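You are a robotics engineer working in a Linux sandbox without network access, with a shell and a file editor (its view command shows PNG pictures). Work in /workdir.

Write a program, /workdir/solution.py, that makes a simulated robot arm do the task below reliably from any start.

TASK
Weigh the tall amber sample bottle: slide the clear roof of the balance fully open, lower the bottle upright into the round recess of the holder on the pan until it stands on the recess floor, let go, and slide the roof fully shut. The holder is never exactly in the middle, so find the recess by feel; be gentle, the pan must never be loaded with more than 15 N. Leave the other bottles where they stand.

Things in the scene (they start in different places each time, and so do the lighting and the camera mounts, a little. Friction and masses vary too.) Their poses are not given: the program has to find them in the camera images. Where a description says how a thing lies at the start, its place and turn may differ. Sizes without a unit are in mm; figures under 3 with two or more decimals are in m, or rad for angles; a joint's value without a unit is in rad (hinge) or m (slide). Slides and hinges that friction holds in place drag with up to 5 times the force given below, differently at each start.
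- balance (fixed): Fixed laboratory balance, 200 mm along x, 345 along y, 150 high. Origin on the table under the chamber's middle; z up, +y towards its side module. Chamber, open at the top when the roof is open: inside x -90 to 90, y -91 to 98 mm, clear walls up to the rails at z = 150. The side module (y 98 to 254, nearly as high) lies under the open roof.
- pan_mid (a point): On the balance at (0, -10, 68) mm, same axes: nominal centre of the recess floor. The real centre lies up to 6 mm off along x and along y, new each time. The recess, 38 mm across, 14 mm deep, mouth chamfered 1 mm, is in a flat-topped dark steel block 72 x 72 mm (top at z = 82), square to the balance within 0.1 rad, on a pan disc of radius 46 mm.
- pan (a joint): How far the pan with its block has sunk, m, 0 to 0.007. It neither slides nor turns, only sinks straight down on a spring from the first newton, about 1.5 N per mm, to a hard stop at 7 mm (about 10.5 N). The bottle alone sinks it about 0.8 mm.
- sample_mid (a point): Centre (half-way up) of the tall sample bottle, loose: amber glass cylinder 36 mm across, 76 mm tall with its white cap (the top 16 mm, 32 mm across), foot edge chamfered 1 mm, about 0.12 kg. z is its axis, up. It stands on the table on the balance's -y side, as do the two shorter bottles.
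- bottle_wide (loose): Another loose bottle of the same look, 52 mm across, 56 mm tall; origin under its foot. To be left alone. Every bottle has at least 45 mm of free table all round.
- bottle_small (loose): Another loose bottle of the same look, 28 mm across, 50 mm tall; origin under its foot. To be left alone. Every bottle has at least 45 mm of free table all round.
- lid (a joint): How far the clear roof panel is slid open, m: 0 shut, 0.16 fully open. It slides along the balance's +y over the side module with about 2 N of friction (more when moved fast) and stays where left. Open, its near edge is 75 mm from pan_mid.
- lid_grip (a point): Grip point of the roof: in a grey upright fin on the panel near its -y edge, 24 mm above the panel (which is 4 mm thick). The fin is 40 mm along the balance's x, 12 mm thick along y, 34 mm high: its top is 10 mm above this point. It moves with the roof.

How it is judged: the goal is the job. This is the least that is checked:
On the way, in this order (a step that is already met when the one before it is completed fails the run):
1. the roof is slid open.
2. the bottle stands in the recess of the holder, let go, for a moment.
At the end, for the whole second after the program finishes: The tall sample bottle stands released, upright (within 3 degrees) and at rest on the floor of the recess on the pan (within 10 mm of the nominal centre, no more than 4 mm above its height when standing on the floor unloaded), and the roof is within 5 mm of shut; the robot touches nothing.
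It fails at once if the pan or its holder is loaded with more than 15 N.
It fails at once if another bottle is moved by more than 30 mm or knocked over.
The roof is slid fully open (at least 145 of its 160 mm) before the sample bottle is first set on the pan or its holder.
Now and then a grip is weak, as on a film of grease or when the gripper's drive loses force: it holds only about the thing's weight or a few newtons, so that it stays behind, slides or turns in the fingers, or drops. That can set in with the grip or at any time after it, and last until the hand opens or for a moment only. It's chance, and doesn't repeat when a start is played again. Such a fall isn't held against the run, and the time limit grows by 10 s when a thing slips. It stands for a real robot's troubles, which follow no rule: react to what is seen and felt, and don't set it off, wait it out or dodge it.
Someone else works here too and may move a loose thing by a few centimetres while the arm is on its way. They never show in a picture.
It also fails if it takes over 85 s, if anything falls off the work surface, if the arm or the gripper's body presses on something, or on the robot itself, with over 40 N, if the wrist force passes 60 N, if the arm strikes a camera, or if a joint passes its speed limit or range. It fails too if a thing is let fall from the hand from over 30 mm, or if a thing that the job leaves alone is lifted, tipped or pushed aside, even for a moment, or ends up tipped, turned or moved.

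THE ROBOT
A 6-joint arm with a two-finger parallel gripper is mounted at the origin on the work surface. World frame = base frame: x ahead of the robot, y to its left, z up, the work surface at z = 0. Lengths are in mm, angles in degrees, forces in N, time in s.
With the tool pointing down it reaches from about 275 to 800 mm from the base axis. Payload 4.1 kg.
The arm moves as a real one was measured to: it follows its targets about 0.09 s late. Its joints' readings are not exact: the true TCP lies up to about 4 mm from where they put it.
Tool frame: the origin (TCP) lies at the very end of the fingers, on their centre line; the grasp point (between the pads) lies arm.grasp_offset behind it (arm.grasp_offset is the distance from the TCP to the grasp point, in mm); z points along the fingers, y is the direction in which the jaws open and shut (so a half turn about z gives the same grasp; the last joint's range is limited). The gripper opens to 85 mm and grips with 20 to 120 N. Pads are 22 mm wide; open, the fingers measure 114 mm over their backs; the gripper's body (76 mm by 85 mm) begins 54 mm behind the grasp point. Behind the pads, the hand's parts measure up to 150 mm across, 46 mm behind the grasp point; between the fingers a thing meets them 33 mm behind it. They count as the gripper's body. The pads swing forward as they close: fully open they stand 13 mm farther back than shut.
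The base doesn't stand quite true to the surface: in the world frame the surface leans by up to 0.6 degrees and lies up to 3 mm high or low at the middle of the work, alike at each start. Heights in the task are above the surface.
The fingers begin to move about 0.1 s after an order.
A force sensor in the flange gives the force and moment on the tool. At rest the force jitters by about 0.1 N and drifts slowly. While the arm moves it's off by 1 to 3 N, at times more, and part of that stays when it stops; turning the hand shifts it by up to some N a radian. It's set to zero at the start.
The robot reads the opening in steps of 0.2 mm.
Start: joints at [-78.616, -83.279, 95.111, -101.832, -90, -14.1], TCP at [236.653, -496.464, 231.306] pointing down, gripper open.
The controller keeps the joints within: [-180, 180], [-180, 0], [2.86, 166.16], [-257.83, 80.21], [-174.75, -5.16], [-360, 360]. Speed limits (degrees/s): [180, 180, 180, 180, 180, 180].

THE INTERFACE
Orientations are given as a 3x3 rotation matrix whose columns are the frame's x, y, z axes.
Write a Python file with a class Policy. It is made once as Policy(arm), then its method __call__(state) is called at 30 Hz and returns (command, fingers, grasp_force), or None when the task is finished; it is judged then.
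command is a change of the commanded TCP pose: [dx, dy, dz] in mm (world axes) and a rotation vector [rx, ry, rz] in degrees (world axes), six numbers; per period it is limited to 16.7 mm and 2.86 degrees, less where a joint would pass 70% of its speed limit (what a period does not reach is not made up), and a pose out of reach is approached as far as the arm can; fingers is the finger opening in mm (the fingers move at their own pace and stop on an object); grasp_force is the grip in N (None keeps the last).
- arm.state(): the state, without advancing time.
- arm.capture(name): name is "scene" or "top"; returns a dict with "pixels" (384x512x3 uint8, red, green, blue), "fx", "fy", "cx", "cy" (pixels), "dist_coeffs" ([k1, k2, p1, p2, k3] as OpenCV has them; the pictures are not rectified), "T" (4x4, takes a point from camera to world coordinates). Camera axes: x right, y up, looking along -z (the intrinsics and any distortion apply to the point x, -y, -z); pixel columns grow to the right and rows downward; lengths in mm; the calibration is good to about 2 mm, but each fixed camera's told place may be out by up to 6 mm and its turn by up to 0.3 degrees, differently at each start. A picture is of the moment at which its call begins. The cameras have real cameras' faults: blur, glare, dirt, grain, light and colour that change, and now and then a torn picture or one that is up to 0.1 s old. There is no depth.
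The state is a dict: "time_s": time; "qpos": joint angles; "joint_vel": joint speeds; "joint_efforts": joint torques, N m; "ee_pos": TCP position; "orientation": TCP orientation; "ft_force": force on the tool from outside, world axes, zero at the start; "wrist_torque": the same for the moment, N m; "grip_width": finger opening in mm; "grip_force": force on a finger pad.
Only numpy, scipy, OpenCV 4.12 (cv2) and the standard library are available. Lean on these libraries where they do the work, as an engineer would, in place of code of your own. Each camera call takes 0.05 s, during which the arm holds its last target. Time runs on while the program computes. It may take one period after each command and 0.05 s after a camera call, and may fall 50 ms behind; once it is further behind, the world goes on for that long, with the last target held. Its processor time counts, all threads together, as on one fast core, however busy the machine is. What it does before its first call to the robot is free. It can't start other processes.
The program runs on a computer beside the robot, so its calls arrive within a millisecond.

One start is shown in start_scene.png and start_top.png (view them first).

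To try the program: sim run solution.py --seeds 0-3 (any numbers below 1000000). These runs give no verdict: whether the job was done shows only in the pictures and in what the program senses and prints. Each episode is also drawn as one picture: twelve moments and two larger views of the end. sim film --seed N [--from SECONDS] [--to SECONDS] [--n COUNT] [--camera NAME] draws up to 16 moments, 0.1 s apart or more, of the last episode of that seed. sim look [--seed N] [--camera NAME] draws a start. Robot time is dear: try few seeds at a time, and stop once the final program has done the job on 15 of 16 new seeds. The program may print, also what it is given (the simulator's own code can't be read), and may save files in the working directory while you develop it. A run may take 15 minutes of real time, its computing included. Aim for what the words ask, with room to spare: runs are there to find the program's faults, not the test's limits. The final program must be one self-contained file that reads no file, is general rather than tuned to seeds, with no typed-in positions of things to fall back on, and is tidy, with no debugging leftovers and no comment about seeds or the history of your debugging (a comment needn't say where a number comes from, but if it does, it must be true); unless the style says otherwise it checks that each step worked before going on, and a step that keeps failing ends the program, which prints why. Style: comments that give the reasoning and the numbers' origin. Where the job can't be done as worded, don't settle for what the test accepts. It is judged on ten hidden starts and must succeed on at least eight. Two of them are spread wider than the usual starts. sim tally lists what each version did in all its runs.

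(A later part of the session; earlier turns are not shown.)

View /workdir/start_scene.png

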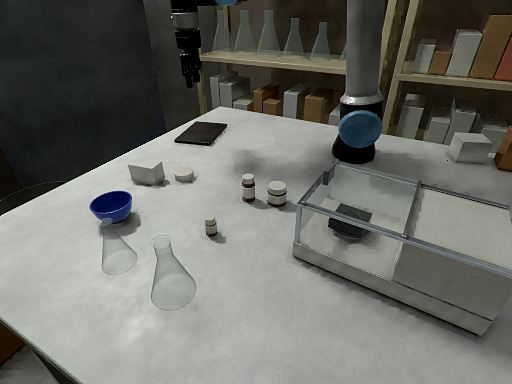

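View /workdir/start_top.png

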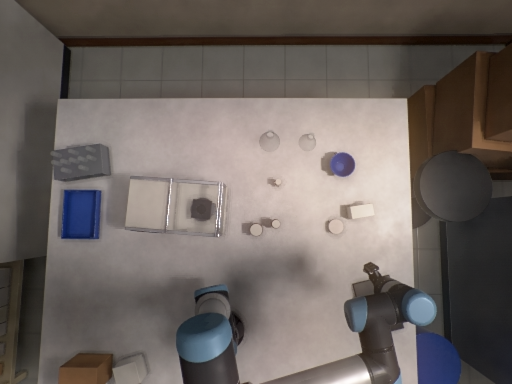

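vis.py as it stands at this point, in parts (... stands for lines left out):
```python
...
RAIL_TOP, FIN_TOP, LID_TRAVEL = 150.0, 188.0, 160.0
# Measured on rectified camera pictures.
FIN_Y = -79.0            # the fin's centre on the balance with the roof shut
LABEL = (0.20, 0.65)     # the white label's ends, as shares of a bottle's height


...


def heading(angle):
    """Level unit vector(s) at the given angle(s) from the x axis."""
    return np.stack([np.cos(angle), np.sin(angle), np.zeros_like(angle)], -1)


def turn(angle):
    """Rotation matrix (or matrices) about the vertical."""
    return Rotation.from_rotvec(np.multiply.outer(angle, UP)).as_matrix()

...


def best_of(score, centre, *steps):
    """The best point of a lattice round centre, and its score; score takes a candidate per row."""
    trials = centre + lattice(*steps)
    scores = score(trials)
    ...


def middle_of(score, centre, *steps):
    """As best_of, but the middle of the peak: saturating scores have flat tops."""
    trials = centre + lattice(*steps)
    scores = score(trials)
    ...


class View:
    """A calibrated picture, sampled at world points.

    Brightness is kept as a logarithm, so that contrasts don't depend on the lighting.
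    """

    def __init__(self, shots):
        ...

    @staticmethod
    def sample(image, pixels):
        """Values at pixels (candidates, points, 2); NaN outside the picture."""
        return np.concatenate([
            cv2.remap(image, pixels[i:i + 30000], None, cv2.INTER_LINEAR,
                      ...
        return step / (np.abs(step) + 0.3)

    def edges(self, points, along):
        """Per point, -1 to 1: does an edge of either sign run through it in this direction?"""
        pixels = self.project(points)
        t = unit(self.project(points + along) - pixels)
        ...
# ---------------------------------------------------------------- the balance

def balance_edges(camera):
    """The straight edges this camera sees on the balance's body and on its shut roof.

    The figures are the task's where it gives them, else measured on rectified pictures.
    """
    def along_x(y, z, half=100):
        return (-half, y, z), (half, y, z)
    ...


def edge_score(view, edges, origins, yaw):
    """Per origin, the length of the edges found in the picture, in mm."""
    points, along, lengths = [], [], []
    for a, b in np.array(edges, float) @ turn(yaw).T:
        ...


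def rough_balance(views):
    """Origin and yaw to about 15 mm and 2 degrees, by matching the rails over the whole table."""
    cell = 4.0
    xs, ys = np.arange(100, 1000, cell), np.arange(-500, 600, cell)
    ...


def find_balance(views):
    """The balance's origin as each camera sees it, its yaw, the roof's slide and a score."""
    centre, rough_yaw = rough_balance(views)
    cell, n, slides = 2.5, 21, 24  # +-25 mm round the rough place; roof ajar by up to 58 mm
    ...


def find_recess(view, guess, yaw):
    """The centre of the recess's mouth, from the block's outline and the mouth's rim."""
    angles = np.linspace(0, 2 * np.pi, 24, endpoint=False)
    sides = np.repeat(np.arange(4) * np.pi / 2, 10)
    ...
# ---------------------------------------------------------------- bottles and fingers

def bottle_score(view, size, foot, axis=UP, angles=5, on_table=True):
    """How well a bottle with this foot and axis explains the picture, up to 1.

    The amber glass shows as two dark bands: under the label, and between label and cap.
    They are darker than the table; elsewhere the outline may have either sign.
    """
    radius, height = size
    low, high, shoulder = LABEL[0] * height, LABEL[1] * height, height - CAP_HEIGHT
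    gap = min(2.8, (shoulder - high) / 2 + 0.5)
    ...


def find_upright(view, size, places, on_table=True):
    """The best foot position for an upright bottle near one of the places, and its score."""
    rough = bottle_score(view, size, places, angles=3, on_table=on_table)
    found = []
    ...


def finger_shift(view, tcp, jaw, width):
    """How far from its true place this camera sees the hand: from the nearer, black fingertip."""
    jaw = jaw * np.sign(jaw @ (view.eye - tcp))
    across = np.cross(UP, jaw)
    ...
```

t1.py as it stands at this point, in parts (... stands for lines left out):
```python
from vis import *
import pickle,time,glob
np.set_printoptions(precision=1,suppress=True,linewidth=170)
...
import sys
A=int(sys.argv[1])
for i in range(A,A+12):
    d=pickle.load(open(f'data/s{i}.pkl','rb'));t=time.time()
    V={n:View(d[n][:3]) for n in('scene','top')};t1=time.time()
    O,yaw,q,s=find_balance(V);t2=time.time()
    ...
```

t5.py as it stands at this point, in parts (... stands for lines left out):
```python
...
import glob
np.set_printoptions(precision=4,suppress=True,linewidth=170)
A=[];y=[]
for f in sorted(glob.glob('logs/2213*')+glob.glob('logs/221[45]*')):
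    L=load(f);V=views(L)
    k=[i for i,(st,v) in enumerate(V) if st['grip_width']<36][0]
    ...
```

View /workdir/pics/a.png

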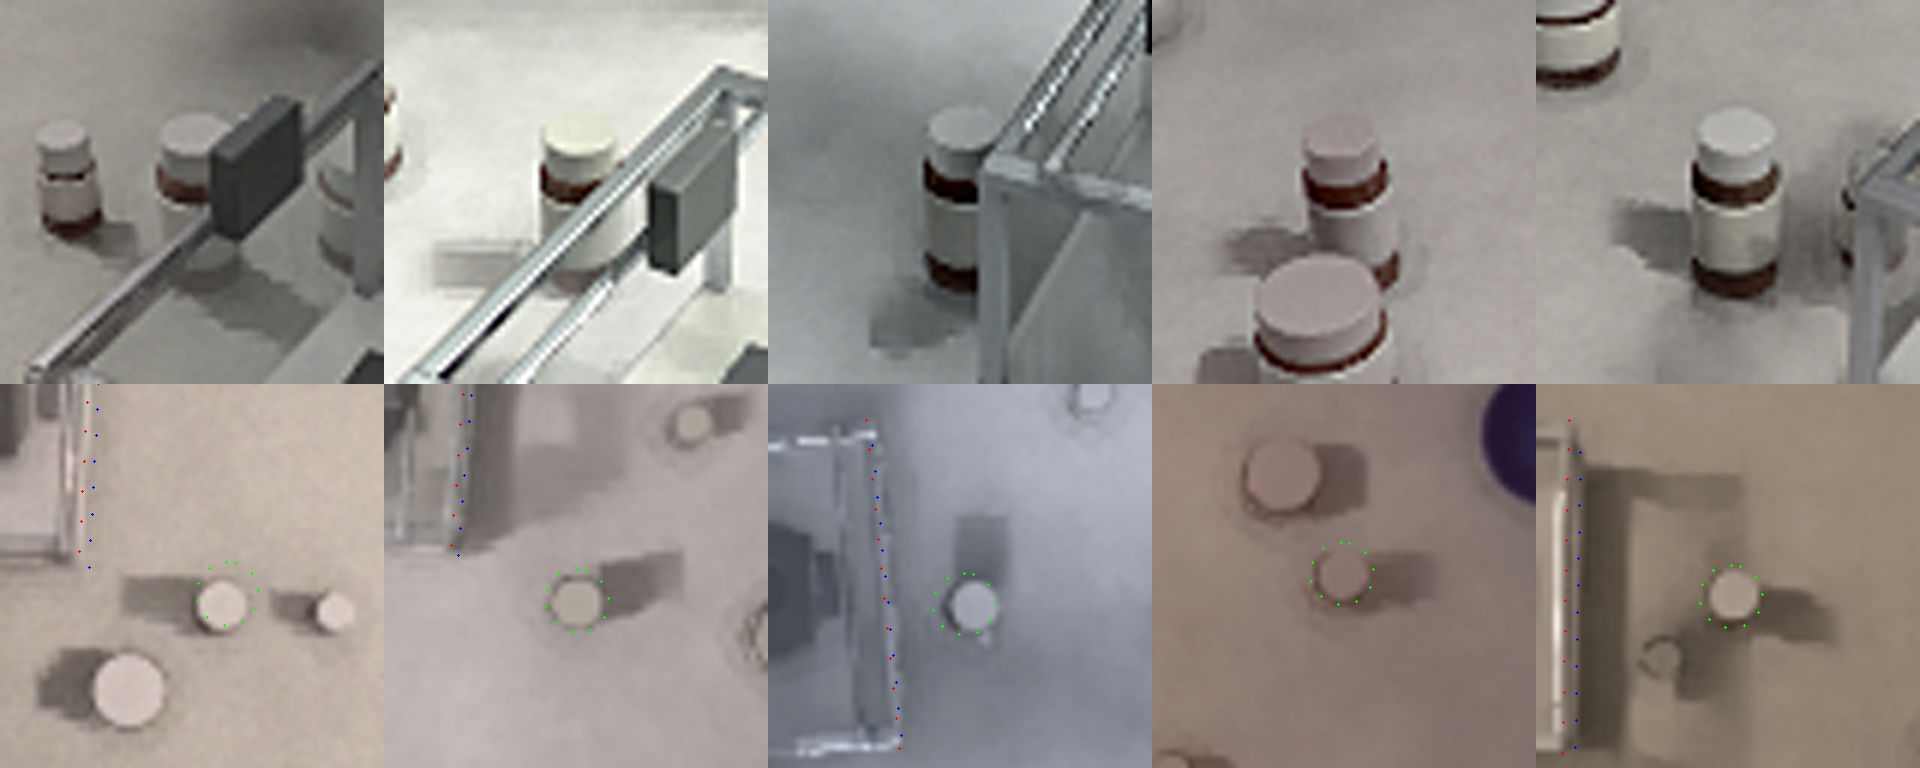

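```bash
cd /workdir; cat > solution.py <<'E'
"""Weigh the tall amber bottle: open the balance's roof, seat the bottle, shut the roof.

Known shapes are matched to the pictures to find things. The cameras' calibration is only good
to about 10 mm on the table, so fine positions are always differences within one camera (finger
to bottle, bottle to recess), and the last millimetres are found by feel.
Lengths are in mm, angles in rad, forces in N.
"""
import cv2
import numpy as np
from scipy.spatial.transform import Rotation

cv2.setNumThreads(1)

UP = np.array([0.0, 0.0, 1.0])

# From the task description. Bottles are (radius, height).
SAMPLE, WIDE, SMALL = (18.0, 76.0), (26.0, 56.0), (14.0, 50.0)
CAP_HEIGHT = 16.0
PAN_MID = np.array([0.0, -10.0, 68.0])
BLOCK_TOP, BLOCK_HALF, RECESS_RADIUS, RECESS_DEPTH = 82.0, 36.0, 19.0, 14.0
RAIL_TOP, FIN_TOP, FIN_THICKNESS, LID_TRAVEL = 150.0, 188.0, 12.0, 160.0
PAN_SPRING = 1.5         # N/mm
# Measured in the cameras' pictures.
FIN_Y = -79.0            # the fin's centre on the balance with the roof shut
LABEL = (0.20, 0.65)     # the white label's ends, as shares of a bottle's height


# ---------------------------------------------------------------- geometry and pictures

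def unit(v):
    return v / np.maximum(np.linalg.norm(v, axis=-1, keepdims=True), 1e-9)


def heading(angle):
    """Level unit vector(s) at the given angle(s) from the x axis."""
    return np.stack([np.cos(angle), np.sin(angle), np.zeros_like(angle)], -1)


def bearing(v):
    return np.arctan2(v[1], v[0])


def turn(angle):
    """Rotation matrix (or matrices) about the vertical."""
    return Rotation.from_rotvec(np.multiply.outer(angle, UP)).as_matrix()


def level(point, z):
    return np.r_[point[:2], z]


def over_table(points, height=0.0):
    """The points at this height above the table.

    The table leans against the robot's base, alike at each start. The plane was fitted to the
    heights at which the bottle touched the recess's floor and to how far closing moved it.
    """
    x, y = points[..., 0], points[..., 1]
    return np.stack([x, y, height - 2.1 + 0.0066 * (x - 550) + 0.0082 * y], -1)


def span(reach, step):
    return np.arange(-reach, reach + step / 2, step)


def lattice(*axes):
    return np.stack(np.meshgrid(*axes, indexing="ij"), -1).reshape(-1, len(axes))


def around(point, reach):
    return point + lattice(span(reach, 3), span(reach, 3), [0])


def best_of(score, centre, *steps):
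    """The best point of a lattice round centre, and its score; score takes a candidate per row."""
    trials = centre + lattice(*steps)
    scores = score(trials)
    return trials[scores.argmax()], scores.max()


def middle_of(score, centre, *steps):
    """As best_of, but the middle of the peak: saturating scores have flat tops."""
    trials = centre + lattice(*steps)
    scores = score(trials)
    return np.average(trials, 0, np.exp((scores - scores.max()) / 0.015)), scores.max()


class View:
    """A calibrated picture, sampled at world points.

    Brightness and colour are kept as logarithms, so that contrasts don't depend on the lighting.
    """

    def __init__(self, shots):
        self.cal = shots[0]
        self.eye = self.cal["T"][:3, 3]
        # The median of a few shots removes torn pictures and some of the grain.
        self.rgb = np.median([s["pixels"] for s in shots], axis=0).astype(np.float32)
        # Amber is darkest in green and blue; the 12 keeps grain in the blacks from counting.
        self.log = cv2.GaussianBlur(np.log(self.rgb[..., 1:].mean(2) + 12), (0, 0), 0.6)
        self.amber = cv2.GaussianBlur(np.log(self.rgb[..., 0] + 12), (0, 0), 0.6) - self.log
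        self.slope = np.dstack([cv2.Sobel(self.log, cv2.CV_32F, i, 1 - i, scale=1 / 8)
                                for i in (1, 0)])

    def project(self, points):
        # cv2.projectPoints always builds its Jacobians: too slow for millions of points.
        c = self.cal
        q = ((points - self.eye).reshape(-1, 3) @ c["T"][:3, :3]).astype(np.float32)
        x, y = -q[:, 0] / q[:, 2], q[:, 1] / q[:, 2]
        k1, k2, p1, p2, k3 = map(float, c["dist_coeffs"])
        r = np.minimum(x * x + y * y, 1.5)  # the lens model folds back far outside the frame
        f = 1 + r * (k1 + r * (k2 + r * k3))
        u = float(c["fx"]) * (x * f + 2 * p1 * x * y + p2 * (r + 2 * x * x)) + float(c["cx"])
        v = float(c["fy"]) * (y * f + p1 * (r + 2 * y * y) + 2 * p2 * x * y) + float(c["cy"])
        return np.stack([u, v], -1).reshape(points.shape[:-1] + (2,))

    @staticmethod
    def sample(image, pixels):
        """Values at pixels (candidates, points, 2); NaN outside the picture."""
        return np.concatenate([  # cv2.remap takes at most 32767 rows
            cv2.remap(image, pixels[i:i + 30000], None, cv2.INTER_LINEAR,
                      borderValue=(np.nan,) * 4) for i in range(0, len(pixels), 30000)])

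    def hide(self, corners):
        """Blank out a known convex thing, so that it counts neither for nor against a fit."""
        hull = cv2.convexHull(np.rint(self.project(corners)).astype(np.int32))
        cv2.fillConvexPoly(self.log, hull, np.nan)

    def contrast(self, dark, light, amber=0.0):
        """Per pair of points, -1 to 1: is the first darker (and, weighted by amber, redder)?

        It saturates, so that clutter can't dominate a fit. NaN where a point is hidden.
        """
        image = self.log - amber * self.amber if amber else self.log
        step = self.sample(image, self.project(light)) - self.sample(image, self.project(dark))
        return step / (np.abs(step) + 0.3)

    def edges(self, points, along):
        """Per point, -1 to 1: does an edge of either sign run through it in this direction?"""
        pixels = self.project(points)
        t = unit(self.project(points + along) - pixels)
        g = np.nan_to_num(self.sample(self.slope, pixels))
        across = np.abs(g[..., 0] * t[..., 1] - g[..., 1] * t[..., 0])
        lengthwise = np.abs(g[..., 0] * t[..., 0] + g[..., 1] * t[..., 1])
        return (across - lengthwise) / (across + lengthwise + 0.04)


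def visible_mean(contrast):
    """Mean per row over the pairs in view; a mostly hidden candidate is still marked down."""
    seen = np.isfinite(contrast).sum(1)
    return np.nansum(contrast, 1) / (0.6 * seen + 0.4 * contrast.shape[1])


# ---------------------------------------------------------------- the balance

def balance_edges(camera):
    """The straight edges this camera sees on the balance's body and on its shut roof.

    The figures are the task's where it gives them, else measured on rectified pictures.
    """
    def along_x(y, z, half=100):
        return (-half, y, z), (half, y, z)

    def along_y(x, z, start=-95, end=254):
        return (x, start, z), (x, end, z)

    def upright(x, y, low, high):
        return (x, y, low), (x, y, high)

    body = [along_y(-100, 150), along_y(89, 150), along_y(100, 150), along_x(-95, 150),
            along_x(254, 143), along_x(98, 143, 89)]
    roof = [along_x(y, 155) for y in (-95, -89, 86, 92)]
    if camera == "top":
        body += [along_y(-89, 150), along_x(98, 49, 89), along_x(-97, 49)]
    else:
        body += [along_y(-89, 143), along_y(100, 143), along_x(-87, 143, 89), along_y(100, 49),
                 along_y(100, 3), upright(100, 254, 0, 143)]
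        # Short edges that fix the place along y count twice: the corner post, the side
        # module's wall and the fin.
        body += 2 * [upright(100, -96, 0, 150), upright(99, 98, 50, 143)]
        near, far = FIN_Y - 6, FIN_Y + 6
        roof += 2 * [along_x(near, 188, 20), along_x(far, 154, 20), along_y(-20, 188, near, far),
                     along_y(20, 154, near, far), upright(20, near, 154, 188),
                     upright(-20, far, 154, 188)]
    return body, roof


# The opaque parts that can hide a bottle, as ranges of x, y and z: base, rails, corner posts.
BALANCE_SOLIDS = [((-100, 100), (-97, 254), (0, 49)), ((-100, 100), (-95, -87), (143, 150)),
                  ((-100, -89), (-95, 98), (143, 150)), ((89, 100), (-95, 98), (143, 150)),
                  ((-100, -91), (-95, -87), (49, 143)), ((91, 100), (-95, -87), (49, 143))]


def edge_score(view, edges, origins, yaw):
    """Per origin, the length of the edges found in the picture, in mm."""
    points, along, lengths = [], [], []
    for a, b in np.array(edges, float) @ turn(yaw).T:
        n = int(np.ceil(np.linalg.norm(b - a) / 24))
        points += [a + (b - a) * (i + 0.5) / n for i in range(n)]
        along += n * [unit(b - a)]
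        lengths += n * [np.linalg.norm(b - a) / n]
    return view.edges(origins[:, None] + np.array(points), np.array(along)) @ lengths


def holder_score(view, centres, yaw, margin=2.0):
    """How well the dark block's far and side edges fit round these centres of its top."""
    run = np.linspace(-28, 28, 8)
    side = np.full_like(run, BLOCK_HALF)
    edge = np.vstack([np.c_[-side, run], np.c_[run, -side], np.c_[run, side]])
    out = np.repeat([(-1, 0), (0, -1), (0, 1)], len(run), 0)
    spin = np.broadcast_to(turn(-yaw), (len(centres), 3, 3))[:, :2]
    return visible_mean(view.contrast((edge - margin * out) @ spin + centres[:, None],
                                      (edge + margin * out) @ spin + centres[:, None]))


def rough_balance(views):
    """Origin and yaw to about 15 mm and 2 degrees, by matching the rails over the whole table."""
    cell = 4.0
    xs, ys = np.arange(100, 1000, cell), np.arange(-500, 600, cell)
    plane = lattice(xs, ys, [RAIL_TOP]).reshape(len(xs), len(ys), 3)
    slopes = [np.nan_to_num(np.gradient(view.sample(view.log, view.project(plane))))
              for view in views.values()]
    rails = [[(x, -95, x, 254) for x in (-100, -89, 89, 100)],
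             [(-100, y, 100, y) for y in (-95, -87, 98, 254)]]
    best = (-np.inf,)
    for yaw in np.radians(span(44, 2.0)):
        spin = turn(yaw)[:2, :2]
        stencils = np.zeros((2, 141, 141), np.float32)
        for stencil, lines in zip(stencils, rails):
            for ends in np.reshape(lines, (-1, 2, 2)) @ spin.T / cell + 70:
                cv2.line(stencil, *np.rint(ends[:, ::-1]).astype(int).tolist(), 1.0)
        total = 0
        for slope in slopes:
            gx, gy = np.abs(np.tensordot(spin.T.astype(np.float32), slope, 1))
            sense = (gx - gy) / (gx + gy + 0.04)  # 1 on edges along y, -1 on edges along x
            match = cv2.filter2D(sense, -1, stencils[0] - stencils[1],
                                 borderType=cv2.BORDER_CONSTANT)
            # The two cameras' calibrations disagree by a cell or two.
            total = total + cv2.dilate(match, np.ones((3, 3)))
        if total.max() > best[0]:
            best = total.max(), over_table(plane.reshape(-1, 3)[total.argmax()]), yaw
    return best[1:]


def find_balance(views):
    """The balance's origin as each camera sees it, its yaw, the roof's slide and a score."""
    centre, rough_yaw = rough_balance(views)
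    cell, n, slides = 2.5, 21, 28  # +-25 mm round the rough place; roof ajar by up to 68 mm
    steps = (np.arange(n + slides) - n // 2) * cell
    best = (-np.inf,)
    for yaw in rough_yaw + np.radians(span(2.4, 0.6)):
        origins = centre + lattice(steps[:n], steps, [0]).reshape(n, -1, 3) @ turn(yaw).T
        bodies = origins[:, :n].reshape(-1, 3)
        scores = {}
        for name, view in views.items():
            body, roof = balance_edges(name)
            fixed = edge_score(view, body, bodies, yaw)
            # The dark holder keeps the fit from locking on to the wrong crossbar.
            holders = bodies + turn(yaw) @ level(PAN_MID, BLOCK_TOP)
            fixed += 400 * holder_score(view, holders, yaw, margin=8)
            moving = edge_score(view, roof, origins.reshape(-1, 3), yaw).reshape(n, -1)
            scores[name] = np.array([fixed + moving[:, k:k + n].ravel() for k in range(slides)])
        total = sum(score.max(1) for score in scores.values())
        k = total.argmax()
        if total[k] > best[0]:
            best = total[k], {name: bodies[s[k].argmax()] for name, s in scores.items()}, yaw, k
    length = sum(np.linalg.norm(np.subtract(*edge))
                 for name in views for part in balance_edges(name) for edge in part)
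    return best[1], best[2], best[3] * cell, best[0] / length


def find_recess(view, guess, yaw):
    """The centre of the recess's mouth, from the block's outline and the mouth's rim."""
    angles = np.linspace(0, 2 * np.pi, 24, endpoint=False)
    sides = np.repeat(np.arange(4) * np.pi / 2, 10)
    run = np.tile(np.linspace(-32, 32, 10), 4)[:, None]
    along = heading(np.r_[angles, sides] + np.pi / 2)
    points = np.vstack([(RECESS_RADIUS + 0.5) * heading(angles),
                        BLOCK_HALF * heading(sides) + run * along[len(angles):]])

    def score(p):
        centres, spin = p[:, :3], turn(-p[:, 3])
        # The steel's sheen can make the block's top lighter than the floor behind it.
        return (view.edges(points @ spin + centres[:, None], along @ spin).mean(1)
                + 0.5 * np.maximum(holder_score(view, centres, p[:, 3]), 0))

    # The block lies up to 6 mm and 0.1 rad off; the rest is for the balance fit's error.
    p, _ = best_of(score, np.r_[guess, yaw], span(15, 1.25), span(15, 1.25), [0], span(0.12, 0.04))
    p, quality = middle_of(score, p, span(2, 0.4), span(2, 0.4), [0], span(0.03, 0.01))
    return p[:3], quality


# ---------------------------------------------------------------- bottles and fingers

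def bottle_score(view, size, foot, axis=UP, angles=7, on_table=True):
    """How well a bottle with this foot and axis explains the picture, up to 1.

    The amber glass shows as two dark bands: under the label, and between label and cap. They
    are darker than the table. Elsewhere the outline may have either sign and the light shines
    through the lower band, so there the bands' colour counts for more.
    """
    radius, height = size
    low, high, shoulder = LABEL[0] * height, LABEL[1] * height, height - CAP_HEIGHT
    gap = min(2.8, (shoulder - high) / 2 + 0.5)
    pairs = []  # a dark and a light point: towards the camera, sideways, along the axis
    rings = [(radius, low, 2.8), (radius, high, -gap), (radius - 2, shoulder, gap)]
    for r, z, step in rings + [(radius, 0, -2.8)] * on_table:
        for a in np.radians(np.linspace(-55, 55, angles)):
            pairs.append([(r * np.cos(a), r * np.sin(a), z + s) for s in (-step, step)])
    signed = len(pairs)
    bands = [0.35 * low, 0.7 * low, 0.65 * high + 0.35 * shoulder, 0.3 * high + 0.7 * shoulder]
    for z in bands if on_table else np.linspace(0.5 * low, 0.8 * high, 6):
        for side in (-1, 1):
            pairs.append([(0.53 * radius, side * k * radius, z) for k in (0.85, 1.15)])
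    axis = np.broadcast_to(axis, foot.shape)
    sideways = unit(np.cross(axis, view.eye - foot))
    frame = np.stack([np.cross(sideways, axis), sideways, axis], 1)
    dark, light = (p @ frame + foot[:, None] for p in np.swapaxes(pairs, 0, 1))
    contrast = view.contrast(dark, light, amber=1 if on_table else 4)
    if not on_table:
        contrast[:, signed:] = np.abs(contrast[:, signed:])
    return visible_mean(contrast)


def find_upright(view, size, places, on_table=True):
    """The best foot position for an upright bottle near one of the places, and its score."""
    rough = bottle_score(view, size, places, angles=3, on_table=on_table)
    found = []
    for _ in range(3):
        start = places[rough.argmax()]
        rough[np.linalg.norm(places - start, axis=1) < 20] = -1
        found.append(middle_of(lambda p: bottle_score(view, size, p, on_table=on_table),
                               start, span(5, 0.5), span(5, 0.5), [0]))
    return max(found, key=lambda f: f[1])


def find_bottles(view, places):
    """The upright sample's foot and score, and the other bottles seen, as (foot, size).

    A bottle scores 0.5 to 0.8 as itself and up to 0.45 as one of the others. So those that are
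    surely something else are blanked out first: a half-hidden sample then still stands out.
    """
    _, rival = find_upright(view, SAMPLE, places)
    others = []
    for size in (WIDE, SMALL):
        foot, quality = find_upright(view, size, places)
        if quality > (0.45 if rival > 0.6 else 0.52):
            others.append((foot, size))
            ring = foot + size[0] * heading(np.linspace(0, 2 * np.pi, 16))
            view.hide(np.vstack([ring, ring + size[1] * UP]))
    return *find_upright(view, SAMPLE, places), others


def find_lying(scene, top, top_shift, places):
    """Middle, axis (foot to cap) and score of the sample bottle lying on the table."""
    radius, height = SAMPLE
    cameras = ((scene, np.zeros(3)), (top, top_shift))

    def score(p, angles, cameras):
        axis = heading(p[:, 3])
        return np.mean([bottle_score(view, SAMPLE, p[:, :3] + shift - height / 2 * axis, axis,
                                     angles) for view, shift in cameras], 0)

    # Try every heading, but only with the upper band on the reddest places.
    red = sum(np.nan_to_num(view.sample(view.amber - np.median(view.amber),
                                        view.project(places[:, None] + shift + 32 * UP)))
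              for view, shift in cameras)
    bands = places[np.argsort(-red.ravel())[:1000]] + radius * UP
    angles = np.tile(np.radians(np.arange(0, 360, 12.0)), len(bands))
    trials = np.c_[np.repeat(bands, 30, 0) - 17 * heading(angles), angles]
    p = trials[score(trials, 3, cameras).argmax()]
    # The cameras disagree by a few mm, so each refines on its own.
    (near, q_near), (above, q_above) = (
        middle_of(lambda p: score(p, 5, [camera]), p, span(9, 1), span(9, 1), [0], span(0.3, 0.06))
        for camera in cameras)
    middle = near[:3] if q_near > q_above - 0.2 else above[:3]
    angle = np.average([near[3], above[3]], weights=np.maximum([q_near, q_above], 0.01) ** 2)
    return middle, heading(angle), (q_near + q_above) / 2


def finger_shift(view, tcp, jaw, width):
    """How far from its true place this camera sees the hand: from the nearer, black fingertip."""
    jaw = jaw * np.sign(jaw @ (view.eye - tcp))
    across = np.cross(UP, jaw)
    sideways = unit(np.cross(UP, view.eye - tcp))
    # The pads stand 13 mm back at 85 mm of opening; they swing on an arc, hence the power.
    tip = tcp + jaw * (width / 2 + 4) + UP * 13 * (width / 85) ** 2.7
    half = 11 * abs(across @ sideways) + 4 * abs(jaw @ sideways)  # 22 mm wide, about 8 thick
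    pairs = [[side * (half + s) * sideways + height * UP for s in (-2, 2.5)]
             for height in (4, 8, 12, 16) for side in (-1, 1)]
    pairs += [[4 * jaw + x * across + s * UP for s in (2.5, -2.5)] for x in span(7, 3.5)]
    dark, light = np.swapaxes(pairs, 0, 1)

    def score(p):  # hidden pairs count as nothing: only a fingertip in full view will do
        return np.nan_to_num(view.contrast(p[:, None] + dark, p[:, None] + light)).mean(1)

    place, _ = best_of(score, tip, span(20, 1), span(20, 1), [0])
    place, quality = middle_of(score, place, span(4, 0.5), span(4, 0.5), [0])
    return place - tip, quality


# ---------------------------------------------------------------- the arm

RATE = 30.0
TRAVEL_Z = 228.0    # clears the fin (188), and the rails with a bottle that has slid 35 mm
HOVER_Z = 102.0     # fingertips 30 mm over the sample bottle's cap
GRASP_Z = 36.0      # 24 mm of pad on the glass, and the cap 12 mm short of the palm
FIN_Z = 166.0       # fingertips two thirds down the fin, 15 mm clear of the roof panel
FIN_OPENING, BOTTLE_OPENING, RELEASE_OPENING = 50.0, 64.0, 48.0
PRELOAD = 4.5       # sinks the pan 3 mm, more than the two 1 mm chamfers, and is far from 15 N
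SINK = PRELOAD / PAN_SPRING
FOOT_LEVER = 0.29   # m from the force sensor to the held bottle's foot (measured moment / force)

# Points on the hand in the tool frame, after the task's sizes: fingers, knuckles, body and wrist.
HAND_POINTS = np.vstack([
    lattice([-11, 11], [-47, -32, 32, 47], [-6, -22, -38]),
    lattice([-20, 20], [-75, -45, 45, 75], [-65, -90]),
    *(43 * heading(np.linspace(0, 2 * np.pi, 12)) - back * UP for back in range(73, 300, 25))])


class Failed(Exception):
    """A step keeps failing; the program ends and prints why."""


class Slipped(Exception):
    """The bottle is no longer in the hand as it was taken."""


class Hand:
    """Motion primitives. They are generators that yield one command per period."""

    def __init__(self, arm):
        self.arm = arm
        self.state = arm.state()
        self.pos = np.array(self.state["ee_pos"], float)  # the commanded pose
        self.rot = Rotation.from_matrix(self.state["orientation"])
        self.fingers, self.grip = 85.0, 60.0
        self.zero_force, self.zero_moment = np.zeros(3), np.zeros(3)
        self.held_width = None  # while set, the fingers' closing any further raises Slipped

    @property
    def force(self):
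        return self.state["ft_force"] - self.zero_force

    @property
    def side_force(self):
        """Level force on the bottle's foot, from the moment: much quieter than the force."""
        return np.cross(UP, self.state["wrist_torque"] - self.zero_moment) / FOOT_LEVER

    @property
    def width(self):
        return self.state["grip_width"]

    @property
    def jaw(self):
        return self.rot.as_matrix()[:, 1]

    def look(self, camera="scene"):
        return View([self.arm.capture(camera) for _ in range(3)])

    def pointing_down(self, jaw_angle):
        """Fingers down and jaws along this angle, by the shorter of the two turns."""
        y = heading(jaw_angle)
        y = y if y @ self.jaw >= 0 else -y
        return Rotation.from_matrix(np.column_stack([np.cross(y, -UP), y, -UP]))

    def step(self, pos=None, rot=None):
        pos = self.pos if pos is None else pos
        rot = self.rot if rot is None else rot
        command = np.r_[pos - self.pos, (rot * self.rot.inv()).as_rotvec(degrees=True)]
        self.pos, self.rot = pos, rot
        yield command, self.fingers, self.grip
        # The cap is 4 mm narrower than the glass, so a long slide shows as well as a drop.
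        if self.held_width and self.width < self.held_width - 2:
            self.held_width = None
            raise Slipped("the fingers closed further")

    def wait(self, seconds):
        for _ in range(round(seconds * RATE)):
            yield from self.step()

    def settle(self):
        """Come to rest in free air and take the force sensor's zero, which wanders."""
        yield from self.wait(0.17)
        readings = []
        for _ in range(5):
            yield from self.step()
            readings.append((self.state["ft_force"], self.state["wrist_torque"]))
        self.zero_force, self.zero_moment = np.mean(readings, 0)
        # The controller doesn't make up what it cut short at a speed or reach limit.
        reached = Rotation.from_matrix(self.state["orientation"])
        if (np.linalg.norm(self.state["ee_pos"] - self.pos) > 2
                or (reached * self.rot.inv()).magnitude() > 0.01):
            goal, self.pos, self.rot = (self.pos, self.rot), np.array(self.state["ee_pos"]), reached
            yield from self.move(*goal, speed=100)
            yield from self.wait(0.25)
            self.pos = np.array(self.state["ee_pos"])

    def move(self, goal, rot=None, speed=350.0, limit=20.0):
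        """A smooth straight move at this peak speed. False if the force changed by limit first."""
        start, start_rot, start_force = self.pos, self.rot, self.state["ft_force"]
        swing = np.zeros(3) if rot is None else (rot * start_rot.inv()).as_rotvec()
        distance = np.linalg.norm(goal - start)
        # A half cosine peaks at pi/2 of its mean speed. The caps are 1.4 rad/s (the controller
        # allows 1.5) and 1 m/s^2.
        seconds = max(np.pi / 2 * distance / speed, np.pi / 2 * np.linalg.norm(swing) / 1.4,
                      np.pi * np.sqrt(distance / 2000), 0.1)
        for s in (1 - np.cos(np.linspace(0, np.pi, int(seconds * RATE) + 2)[1:])) / 2:
            yield from self.step(start + s * (goal - start),
                                 Rotation.from_rotvec(s * swing) * start_rot)
            if np.linalg.norm(self.state["ft_force"] - start_force) > limit:
                yield from self.halt()
                return False
        return True

    def go(self, goal, rot=None, speed=350.0):
        """A move that should meet nothing."""
        if not (yield from self.move(goal, rot, speed)):
            raise Failed(f"the hand met something unexpected at {self.pos.round()}")

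    def to_height(self, height, speed=350.0):
        yield from self.go(over_table(self.pos, height), speed=speed)

    def back_off(self, goal):
        """Leave a contact; the force is bound to change."""
        yield from self.move(goal, limit=45)

    def halt(self):
        """Pull the target back to where the arm is: it runs 0.09 s behind and would push on."""
        back = self.state["ee_pos"] - self.pos
        yield from self.step(self.pos + unit(back) * min(np.linalg.norm(back), 10))

    def creep(self, direction, distance, speed, felt):
        """Move at an even speed until felt() holds; False if it doesn't within the distance."""
        for _ in range(int(np.ceil(distance / speed * RATE))):
            if felt():
                yield from self.halt()
                return True
            yield from self.step(self.pos + direction * speed / RATE)
        return False

    def set_fingers(self, opening):
        """Open or close, and wait until the fingers have stopped."""
        self.fingers, self.held_width = opening, None
        yield from self.wait(0.3)
        for _ in range(20):
            before = self.width
            yield from self.wait(0.07)
            if abs(self.width - before) < 0.3:
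                break

    def grasp(self):
        """Close on the sample bottle; if something else is between the pads, open again."""
        yield from self.set_fingers(0)
        if 32 < self.width < 37:  # the 36 mm bottle reads 34 with the pads pressed in
            self.held_width = self.width
            return True
        yield from self.set_fingers(BOTTLE_OPENING)
        return False


def leaning(towards, angle):
    """The rotation that leans the vertical by this angle towards a level direction."""
    return Rotation.from_rotvec(np.cross(UP, towards) * angle)


# ---------------------------------------------------------------- the job

class Policy(Hand):
    def __init__(self, arm):
        super().__init__(arm)
        self.origin = self.yaw = self.axes = None  # the balance, as the scene camera sees it
        self.top_shift = None    # where the top camera sees a thing, less the scene camera
        self.shift = None        # where the scene camera sees the hand, less where it is
        self.eye = self.table = self.overview = self.recess = self.open_stop = None
        self.others = []         # the bottles to keep clear of
        self.home = None         # hand pose in which the standing bottle was last taken
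        self.hang = GRASP_Z      # how far the held bottle's foot is below the TCP
        self.steps = self.job()

    def __call__(self, state):
        self.state = state
        try:
            return next(self.steps, None)
        except Failed as why:
            self.report(f"giving up: {why}")
            return None

    def report(self, text):
        print(f"{self.state['time_s']:5.1f} s  {text}")

    def job(self):
        ajar = yield from self.survey()
        yield from self.open_roof(ajar)
        yield from self.load_bottle()
        yield from self.shut_roof()
        self.report("done")

    def on_balance(self, *point):
        return self.origin + self.axes @ point

    def from_balance(self, points):
        return (points - self.origin) @ self.axes

    def survey(self):
        """Find the balance; returns how far its roof stands ajar."""
        for _ in range(3):
            views = {name: self.look(name) for name in ("scene", "top")}
            origins, self.yaw, ajar, quality = find_balance(views)
            if quality > 0.25:  # true fits score 0.35 to 0.55
                break
            yield from self.wait(0.3)
        else:
            raise Failed("can't find the balance")
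        self.origin, self.axes = origins["scene"], turn(self.yaw)
        self.eye, self.top_shift = views["scene"].eye, origins["top"] - origins["scene"]
        self.report(f"balance at {self.origin[:2].round()}, turned {np.degrees(self.yaw):.1f} deg,"
                    f" roof {ajar:.0f} mm ajar (score {quality:.2f})")
        # The free table within the arm's reach, where a bottle can be.
        table = over_table(lattice(np.arange(150, 820, 4.0), np.arange(-600, 400, 4.0)))
        reach = np.linalg.norm(table, axis=1)
        self.table = table[(reach > 275) & (reach < 820) & (self.balance_gap(table) > 12)]
        return ajar

    def balance_gap(self, points):
        """Distance from the box round the balance; negative inside."""
        x, y, z = np.moveaxis(self.from_balance(points), -1, 0)
        return np.max([np.abs(x) - 100, -97 - y, y - 254, z - RAIL_TOP - 6], 0)

    # ------------------------------------------------------------ the roof

    def push_roof(self, start, end):
        """Slide the fin from y = start to its end stop near y = end; the y felt there, or None.

        The jaws straddle the fin and one pad pushes it. Clamping it would turn every error in
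        the balance's yaw into a side load on the rails.
        """
        sign = np.sign(end)
        ahead = sign * self.axes[:, 1]
        slack = (FIN_OPENING - FIN_THICKNESS) / 2

        def at(y, height):
            return over_table(self.on_balance(0, y, 0), height)

        self.fingers = FIN_OPENING
        yield from self.go(at(start, TRAVEL_Z), self.pointing_down(self.yaw + np.pi / 2), 450)
        yield from self.to_height(FIN_TOP + 8)
        stop = None
        if (yield from self.move(at(start, FIN_Z), speed=60, limit=8)):
            yield from self.settle()
            # Briskly to 16 mm short of the stop, more than the camera errs, then by feel.
            yield from self.move(at(end + sign * (slack - 16), FIN_Z), speed=110, limit=30)
            yield from self.creep(ahead, 2, 14, lambda: -self.force @ ahead > 18)
            # The roof drags with 2 to 10 N; the stop is what comes on top of that.
            drag = np.clip(-self.force @ ahead, 2, 12)
            if (yield from self.creep(ahead, 34, 14, lambda: -self.force @ ahead > drag + 7)):
                stop = (self.from_balance(self.state["ee_pos"])[1]
                        - sign * (self.width - FIN_THICKNESS) / 2)
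            yield from self.back_off(self.pos - 8 * ahead)
        yield from self.back_off(over_table(self.pos, TRAVEL_Z))
        return stop

    def see_slide(self):
        """Take the hand out of the way and see how far open the roof is."""
        yield from self.go(self.on_balance(0, -200, TRAVEL_Z))
        yield from self.settle()
        slides = np.arange(-5, LID_TRAVEL + 6, 2.5)
        origins = self.origin + np.outer(slides, self.axes[:, 1])
        scores = edge_score(self.look(), balance_edges("scene")[1], origins, self.yaw)
        return slides[scores.argmax()]

    def open_roof(self, slide):
        for _ in range(3):
            stop = yield from self.push_roof(FIN_Y + slide, FIN_Y + LID_TRAVEL)
            if stop is not None and abs(stop - FIN_Y - LID_TRAVEL) < 14:
                error = stop - FIN_Y - LID_TRAVEL
                self.open_stop, self.shift = stop, -error * self.axes[:, 1]
                self.report(f"roof open, stop felt {error:+.1f} mm from where it was seen")
                return
            self.report("no end stop where the roof should be open")
            slide = yield from self.see_slide()
        raise Failed("the roof won't open")

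    def shut_roof(self):
        start, shut = self.open_stop, self.open_stop - LID_TRAVEL
        for _ in range(3):
            stop = yield from self.push_roof(start, shut)
            # Pad and arm give a little at both stops, so a full stroke feels like 161 mm.
            if stop is not None and stop < shut + 2:
                self.report(f"roof shut after {self.open_stop - stop:.1f} mm")
                yield from self.wait(0.2)
                return
            self.report("no end stop where the roof should be shut")
            start = shut + (yield from self.see_slide())
        raise Failed("the roof won't shut")

    # ------------------------------------------------------------ fetching the bottle

    def load_bottle(self):
        """Get the bottle into the recess, starting afresh from wherever a mishap leaves it."""
        for _ in range(6):
            try:
                if not (yield from self.fetch()):
                    continue
                yield from self.carry()
                if (yield from self.place()):
                    return
            except Slipped as why:
                self.report(f"the bottle slipped: {why}")
            yield from self.put_back()
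            if self.over_holder() and (yield from self.check_holder()):
                return
        raise Failed("can't get the bottle into the recess")

    def look_past_balance(self):
        view = self.look()
        for solid in BALANCE_SOLIDS:
            view.hide(self.origin + lattice(*solid) @ self.axes.T)
        return view

    def fetch(self):
        """Find the bottle on the table and take it, or stand it up; True once it is held."""
        if self.from_balance(self.pos)[1] < 0:  # the arm would hide the table from above
            yield from self.back_off(over_table(self.pos, TRAVEL_Z))
            yield from self.go(self.on_balance(0, 80, TRAVEL_Z), speed=450)
        yield from self.wait(0.17)
        view, self.overview = self.look_past_balance(), self.look("top")
        places = self.table
        if self.home is None:  # not yet touched, so still on the balance's -y side
            places = places[self.from_balance(places)[:, 1] < -100]
        foot, quality, self.others = find_bottles(view, places)
        if self.home is not None and quality < 0.6:
            middle, axis, lying = find_lying(view, self.overview, self.top_shift, places)
            self.report(f"scores: standing {quality:.2f}, lying {lying:.2f}")
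            if lying > max(quality, 0.35):
                yield from self.stand_up(middle, axis)
                return False
        if quality < 0.33:
            self.report(f"can't see the sample bottle on the table (score {quality:.2f})")
            return False
        return (yield from self.pick(foot))

    def clearance(self, pos, rot):
        """The open hand's distance from the balance and the other bottles, in the scene view."""
        points = pos + rot.apply(HAND_POINTS)
        gaps = [self.balance_gap(points)]
        for foot, (radius, height) in self.others:
            gaps.append(np.maximum(np.linalg.norm((points - foot)[:, :2], axis=1) - radius,
                                   points[:, 2] - height))
        return np.min(gaps)

    def choose_jaw(self, foot, first_seen):
        """The hand's turn that keeps it clear of the neighbours of the bottle at foot.

        With room to spare the jaws lie along the scene camera's line of sight, in which it
        judges least well: closing centres the bottle that way.
        """
        angles = np.radians(np.arange(0, 180, 5.0))
        turns = [self.pointing_down(angle) for angle in angles]
        gaps = np.array([self.clearance(foot + GRASP_Z * UP, rot) for rot in turns])
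        cost = np.sin(angles - bearing(self.eye - foot)) ** 2 + (np.maximum(0, 28 - gaps) / 7) ** 2
        # Unknown things show as edges from above; the bottle's own outline doesn't count.
        spots = foot + lattice([-60, -50, -40, 40, 50, 60], [-14, 0, 14], [40]) @ turn(-angles)
        slope = View.sample(self.overview.slope, self.overview.project(spots + self.top_shift))
        edge = np.linalg.norm(np.nan_to_num(slope), axis=2)
        edge[np.linalg.norm((spots - first_seen)[..., :2], axis=2) < 32] = 0
        return turns[(cost + 4 * np.minimum(edge / 0.15, 1).mean(1)).argmin()]

    def see_hand(self, view):
        """Update the scene camera's error from the hovering hand, if a fingertip is in view."""
        shift, quality = finger_shift(view, self.state["ee_pos"], self.jaw, self.width)
        if quality > 0.6:  # a clear fingertip scores 0.65 to 0.85
            self.shift = shift
        self.report(f"hand seen {shift[:2].round(1)} mm off (score {quality:.2f})")

    def pick(self, foot):
        """Take the bottle standing near foot; False if it isn't there or isn't gripped well."""
        self.fingers, first_seen = BOTTLE_OPENING, foot
        yield from self.go(over_table(foot - self.shift, TRAVEL_Z), self.choose_jaw(foot, foot), 450)
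        yield from self.to_height(HOVER_Z)
        # Someone may have moved it, so look again from close by until it is under the hand.
        for _ in range(4):
            yield from self.settle()
            view = self.look_past_balance()
            if self.recess is None:  # the roof is open and the hand out of the way
                nominal = self.on_balance(*level(PAN_MID, BLOCK_TOP))
                self.recess, quality = find_recess(self.look(), nominal, self.yaw)
                self.report(f"recess seen {((self.recess - nominal) @ self.axes)[:2].round(1)} mm"
                            f" off the middle (score {quality:.2f})")
            self.see_hand(view)
            seen, quality, self.others = find_bottles(view, over_table(around(foot, 135)))
            self.report(f"bottle at {seen[:2].round(1)} (score {quality:.2f})")
            if quality < 0.33 or np.linalg.norm(seen - foot) > 80:
                return False
            moved, foot = np.linalg.norm(seen - foot) > 5, seen
            yield from self.go(over_table(foot - self.shift, HOVER_Z),
                               self.choose_jaw(foot, first_seen) if moved else None)
            if not moved:
                break
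        if not (yield from self.move(over_table(self.pos, GRASP_Z), speed=80, limit=6)):
            self.report("touched something on the way down")
            return False
        self.home, self.hang = (self.pos, self.rot), GRASP_Z
        if not (yield from self.grasp()):
            self.report("that wasn't a grip on the sample bottle")
            return False
        # Check that it comes along while it is still too low to fall over.
        before, _ = find_upright(self.look_past_balance(), SAMPLE, around(foot, 6))
        yield from self.back_off(self.pos + 18 * UP)
        yield from self.wait(0.25)
        view = self.look_past_balance()
        after, quality = middle_of(lambda p: bottle_score(view, SAMPLE, p), before,
                                   span(1, 0.5), span(1, 0.5), np.arange(-2, 23, 0.5))
        lifted = after[2] - before[2]
        self.report(f"gripped {self.width:.1f} mm wide, lifted {lifted:.1f} of 18 mm"
                    f" (score {quality:.2f})")
        if lifted < 11 and quality > 0.35:
            raise Slipped("it stayed behind")
        return True

    def hand_over_recess(self):
        """Hand pose at travel height over the recess.

        With the jaws at 45 degrees the knuckles miss the open roof's fin and the rails. Of the
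        two such turns, this is the one that shows the camera more of the bottle.
        """
        angle = min(self.yaw + np.radians([-45, 45]),
                    key=lambda a: abs(heading(a) @ (self.eye - self.recess)))
        return over_table(self.recess - self.shift, TRAVEL_Z), self.pointing_down(angle)

    def carry(self):
        yield from self.to_height(TRAVEL_Z)
        yield from self.go(*self.hand_over_recess(), 450)

    # ------------------------------------------------------------ mishaps

    def over_holder(self):
        return np.linalg.norm((self.pos - self.recess)[:2]) < 70

    def set_down(self, lowest):
        """Lower until the bottle touches the table, or to this hand height, and let go."""
        # It can hang 41 mm lower than it was taken before it leaves the pads.
        yield from self.move(level(self.pos, min(self.pos[2], lowest + 46)), speed=200, limit=8)
        start = self.state["ft_force"][2]
        yield from self.creep(-UP, self.pos[2] - lowest, 22,
                              lambda: self.state["ft_force"][2] > start + 4 or self.width < 25)
        yield from self.set_fingers(BOTTLE_OPENING)

    def put_back(self):
        """Stand the bottle where it came from, if it is still held, to be gripped anew."""
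        self.held_width = None
        yield from self.halt()
        home, rot = self.home
        if self.fingers == 0 and np.linalg.norm((self.pos - home)[:2]) > 10:
            yield from self.wait(0.15)  # a falling bottle is out of the fingers by then
            if self.width > 25:
                yield from self.back_off(over_table(self.pos, TRAVEL_Z + 10))
                yield from self.go(level(home, self.pos[2]), rot)
        if self.fingers == 0 and self.width > 25:
            yield from self.set_down(home[2])
        else:
            yield from self.set_fingers(RELEASE_OPENING if self.over_holder() else BOTTLE_OPENING)
        yield from self.back_off(over_table(self.pos, TRAVEL_Z))
        yield from self.go(self.pos, self.pointing_down(bearing(self.jaw)))

    def check_holder(self):
        """True if the loose bottle stands in the recess; from the block it goes to the table."""
        yield from self.wait(0.3)
        offset, quality = self.see_offset(self.recess[2] - RECESS_DEPTH - 1, 36)
        if quality < 0.5:
            return False
        if np.linalg.norm(offset) < 6:
            self.report("it stands in the recess")
            return True
        self.report("it stands askew on the holder")
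        # It is between the block's top and the floor; half-way is near enough for the jaws.
        offset, _ = self.see_offset(self.recess[2] - RECESS_DEPTH / 3, 36)
        above, rot = self.hand_over_recess()
        self.fingers = BOTTLE_OPENING
        yield from self.go(above + offset, rot)
        yield from self.to_height(BLOCK_TOP + SAMPLE[1] + 10)
        yield from self.move(over_table(self.pos, BLOCK_TOP + GRASP_Z), speed=25, limit=5)
        self.grip = 20.0  # the least: the foot may be caught in the recess
        held = yield from self.grasp()
        yield from self.back_off(self.pos + 20 * UP)
        self.grip, self.held_width = 60.0, None
        if held:
            yield from self.put_back()
        return False

    def stand_up(self, middle, axis):
        """Stand the fallen bottle up where it came from.

        The hand takes it leaning towards the cap. A quarter turn later the bottle is upright and
        the hand leans the other way by the rest of 90 degrees, so it never lies flat on the table.
        """
        def room(pos, rot):
            wrist = np.linalg.norm((pos + rot.apply([0, 0, -260]))[:2])
            return min(self.clearance(pos, rot), wrist - 330, 770 - wrist, 25)

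        self.report(f"it lies at {middle[:2].round()}, cap towards"
                    f" {np.degrees(bearing(axis)):.0f} deg")
        self.fingers = BOTTLE_OPENING
        down = self.pointing_down(bearing(axis) + np.pi / 2)
        if room(over_table(middle, 12), down) < 3:
            raise Failed("the fallen bottle lies where the hand can't get at it")
        yield from self.go(over_table(middle - self.shift, TRAVEL_Z), down, 450)
        yield from self.to_height(HOVER_Z)
        yield from self.settle()
        view = self.look_past_balance()
        self.see_hand(view)
        # It may have rolled on.
        half = SAMPLE[1] / 2 * axis
        rolled, quality = best_of(lambda p: bottle_score(view, SAMPLE, p - half, axis), middle,
                                  span(40, 1.5), span(40, 1.5), [0])
        middle = rolled if quality > 0.4 else middle
        # Fingertips 12 mm up keep the leaning pads' corners off the table. With no room to
        # lean, the bottle is only moved to the free place, to be stood up from there.
        target = over_table(middle, 12)
        tilt = next((t for t in np.radians([45, 35, 25])
                     if room(target, leaning(axis, t) * down) > 12), 0.0)
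        yield from self.go(over_table(middle - self.shift, HOVER_Z), leaning(axis, tilt) * down)
        yield from self.to_height(50)
        if not (yield from self.move(over_table(self.pos, 12), speed=40, limit=6)):
            yield from self.back_off(self.pos + 5 * UP)
        held = yield from self.grasp()
        yield from self.back_off(over_table(self.pos, TRAVEL_Z))
        yield from self.go(self.pos, down)
        if not held:
            return

        # Any turn about the vertical will do at the free place: take the roomiest short one.
        home = over_table(self.home[0], SAMPLE[1] / 2 if tilt else 12)
        lean = leaning(axis, tilt - np.pi / 2 if tilt else np.pi / 4)
        spins = [Rotation.from_rotvec(angle * UP) for angle in np.radians(span(165, 15))]
        spin = max(spins, key=lambda s: room(home, s * lean * down) - 3 * s.magnitude())
        yield from self.go(over_table(home, TRAVEL_Z), spin * down)
        if tilt:
            yield from self.go(over_table(home, 150), spin * lean * down)
        yield from self.set_down(home[2] - 8)
        yield from self.back_off(self.pos + self.rot.apply([0, 0, -45]))
        yield from self.to_height(TRAVEL_Z)
        yield from self.go(self.pos, spin * down)

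    # ------------------------------------------------------------ into the recess

    def see_offset(self, z, reach=27):
        """The bottle's place less the recess's, if its foot is at height z, and the score."""
        foot, quality = find_upright(self.look(), SAMPLE, around(level(self.recess, z), reach),
                                     on_table=False)
        # Bottles standing in the recess are seen 2 mm beyond its middle on average.
        return level(foot - self.recess, 0) + 2 * unit(level(self.eye - foot, 0)), quality

    def see_hang(self):
        """The held bottle's sideways offset from the recess, and how far it seems to have slid."""
        foot = level(self.recess, self.pos[2] - GRASP_Z)
        sight = unit(level(self.eye - foot, 0))
        sideways = np.cross(UP, sight)
        places = foot + lattice(span(15, 2.5), np.arange(-12, 42, 2)) @ [sideways, -UP]
        seen, quality = find_upright(self.look(), SAMPLE, places, on_table=False)
        # One camera can't tell nearer from lower: take the bottle to be on the recess's axis.
        ray = seen - self.eye
        seen = self.eye + ray * ((foot - self.eye) @ sight) / (ray @ sight)
        self.report(f"over the balance: {(seen - foot) @ sideways:.1f} mm sideways,"
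                    f" {foot[2] - seen[2]:.1f} mm low (score {quality:.2f})")
        return level(seen - foot, 0), foot[2] - seen[2]

    def place(self):
        """Seat the bottle and let go; False if it has to be taken anew."""
        try:
            yield from self.approach()
        except Slipped:
            yield from self.halt()
            yield from self.wait(0.2)
            if self.width < 25:
                raise
            self.report("the bottle slid and hangs by its cap")  # the holder is nearest: go on
            self.held_width = self.width
            yield from self.approach()
        if not (yield from self.find_by_feel()):
            self.report("can't find the recess with this grip")
            return False
        return (yield from self.let_go())

    def approach(self):
        """Bring the foot some 15 mm over the recess, by eye."""
        yield from self.settle()
        offset, slid = self.see_hang()
        # Up to 8 mm is the camera's error rather than a slide, but stop that much higher anyway.
        self.hang = GRASP_Z + (slid if slid > 8 else 0)
        height = self.recess[2] + GRASP_Z + max(slid, 0) + 15
        if not (yield from self.move(level(self.pos - offset, height), speed=160, limit=6)):
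            yield from self.back_off(self.pos + 15 * UP)
        yield from self.settle()
        offset, quality = self.see_offset(self.pos[2] - self.hang)
        self.report(f"over the holder: {offset[:2].round(1)} mm off (score {quality:.2f})")
        # Never so far that the foot could miss the block.
        yield from self.go(self.pos - unit(offset) * min(np.linalg.norm(offset), 12))
        yield from self.settle()

    def press(self):
        """Lower until the pan carries the preload, yielding sideways to the chamfers."""
        # With the foot on the floor and the cap against the palm the hand is as low as it gets.
        lowest = self.recess[2] - RECESS_DEPTH - SINK + GRASP_Z - 18
        steady = 0
        for _ in range(int(6 * RATE)):
            load, side = self.force[2], self.side_force
            # Gains for 1.5 N/mm down and about 6 N/mm sideways, stable with the arm's lag.
            down = np.clip(4 * (PRELOAD - load), -15, 15)
            excess = unit(side) * max(np.linalg.norm(side) - 0.4, 0)
            yield from self.step(self.pos + (1.2 * excess - down * UP) / RATE)
            if load > PRELOAD - 1:  # a side force may yet lead in, so then wait four times as long
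                steady += 1 if np.linalg.norm(side) > 1.2 else 4
            else:
                steady = 0
            if steady >= 20 or self.pos[2] < lowest:
                return

    def walled_in(self):
        """Whether the foot meets a wall within 4 mm both ways; if so it is left between them."""
        start, walls = self.pos, []
        for way in (self.jaw, -self.jaw):
            reach = 4 - (self.pos - start) @ way
            if not (yield from self.creep(way, reach, 8, lambda: -self.side_force @ way > 3.5)):
                yield from self.back_off(start)
                return False
            walls.append(self.pos)
        yield from self.back_off(np.mean(walls, 0))
        return True

    def seated(self, top, blocked=False):
        """Whether the bottle is on the recess's floor; top is the hand's height on the block."""
        depth = top - SINK - self.pos[2]
        offset, quality = self.see_offset(self.recess[2] - RECESS_DEPTH - SINK)
        self.report(f"{depth:.1f} mm deep, seen {offset[:2].round(1)} mm from the floor's middle"
                    f" (score {quality:.2f})")
        # Standing on the block instead, it is seen 12 to 20 mm from there.
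        feels_deep, looks_deep = depth > RECESS_DEPTH / 2, np.linalg.norm(offset) < 7
        if feels_deep and looks_deep:
            return True
        # If hand and eye disagree it may have slid in the fingers: feel for the walls.
        if (feels_deep or looks_deep or blocked) and (yield from self.walled_in()):
            yield from self.press()
            return True
        return False

    def find_by_feel(self):
        """Press on the holder and slide in a spiral until the pan springs up round the foot."""
        yield from self.press()
        if (yield from self.seated(self.recess[2] + self.hang)):
            return True
        top = self.pos[2] + SINK
        # Now that the foot's height is known, the picture tells best where to start.
        offset, _ = self.see_offset(self.recess[2] - SINK)
        self.report(f"on the block, {offset[:2].round(1)} mm from the recess")
        centre = self.pos - unit(offset) * min(np.linalg.norm(offset), 15)
        # Turns 2.5 mm apart out to 8 mm: with the chamfers, 1.25 mm off is well within reach.
        radii = 8 * np.sqrt(np.linspace(0, 1, 240))
        path = list(centre + radii[:, None] * heading(2 * np.pi * radii / 2.5))
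        stops = 0
        while path and stops < 4:
            gap = level(path[0] - self.pos, 0)
            if np.linalg.norm(gap) < 0.35:
                path.pop(0)
                continue
            yield from self.step(self.pos + unit(gap) * 10 / RATE)
            blocked = np.linalg.norm(self.side_force) > 4
            if blocked or self.force[2] < PRELOAD - 2.5:
                yield from self.halt()
                yield from self.press()
                if (yield from self.seated(top, blocked)):
                    return True
                stops += 1
                del path[:6]
        return False

    def let_go(self):
        """Release the seated bottle; True if it is seen to have stayed in the recess."""
        # Leave the pan with about the bottle's weight, so that it doesn't spring up.
        yield from self.back_off(self.pos + (SINK - 1) * UP)
        floor = self.recess[2] - RECESS_DEPTH - 1
        held, _ = self.see_offset(floor)
        yield from self.set_fingers(RELEASE_OPENING)
        yield from self.wait(0.4)
        yield from self.to_height(FIN_TOP, speed=150)
        yield from self.to_height(TRAVEL_Z)
        offset, quality = self.see_offset(floor)
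        self.report(f"let go, seen {offset[:2].round(1)} mm from the floor's middle"
                    f" (score {quality:.2f})")
        stayed = np.linalg.norm(offset - held) < 4 and np.linalg.norm(offset) < 10
        return quality > 0.3 and (stayed or np.linalg.norm(offset) < 6)
E
sed -i 's/^from vis import/from solution import/' im.py
cat > t1.py <<'E'
from im import *
import time,glob
np.set_printoptions(precision=1,suppress=True,linewidth=170)
class A:
    def __init__(s,d): s.d=d
    def state(s): return s.d['state']
    def capture(s,n): s.k=getattr(s,'k',0)+1;return s.d[n][s.k%3]
out=[]
for i in range(36):
    p=Policy(A(load(f'data/s{i}.pkl')));p.report=lambda t:None;list(p.survey());t=time.time()
    v=p.look_past_balance();p.overview=p.look('top');pl=p.table[p.from_balance(p.table)[:,1]<-100]
    f,q,p.others=find_bottles(v,pl);t=time.time()-t;f2,q2=find_upright(v,SAMPLE,pl[np.linalg.norm(pl-f,axis=1)>90])
    r=p.choose_jaw(f,f);nom=p.on_balance(0,-10,82);v=p.look();c,s=find_recess(v,nom,p.yaw)
    ly=find_lying(p.look_past_balance(),p.overview,p.top_shift,p.table)[2]
    print(i,f[:2],'q %.2f 2nd %.2f lying %.2f'%(q,q2,ly),len(p.others),'wall %.0f'%p.balance_gap(f),'jaw %.0f clear %.0f'%((np.degrees(bearing(r.as_matrix()[:,1]))+90)%180-90,p.clearance(f+36*UP,r)),'recess',((c-nom)@p.axes)[:2],'%.2f t %.2f'%(s,t))
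    im,dr=crop(v,c,32,4);dr(c+19*heading(np.arange(0,6.28,.3)),(0,0,255));out.append(im)
sheet(out[12:],6)
E
python3 t1.py
cat > t7.py <<'E'
from im import *
import glob
np.set_printoptions(precision=1,suppress=True,linewidth=170)
for f in sorted(glob.glob('logs/2213*')+glob.glob('logs/221[45]*')):
    V=views(load(f));k=[i for i,(st,v) in enumerate(V) if st['grip_width']<36][0];r=[]
    for st,v in (V[k+2],V[k+3],V[-2]):
        g=st['ee_pos']-38*UP;P=around(g,60);p,q=find_upright(v,SAMPLE,P,False);_,q2=find_upright(v,SAMPLE,P[np.linalg.norm(P-p,axis=1)>20],False);r.append('%s %.2f/%.2f'%((p-g)[:2],q,q2))
    print(*r,sep='   ')
E
python3 t7.py
```

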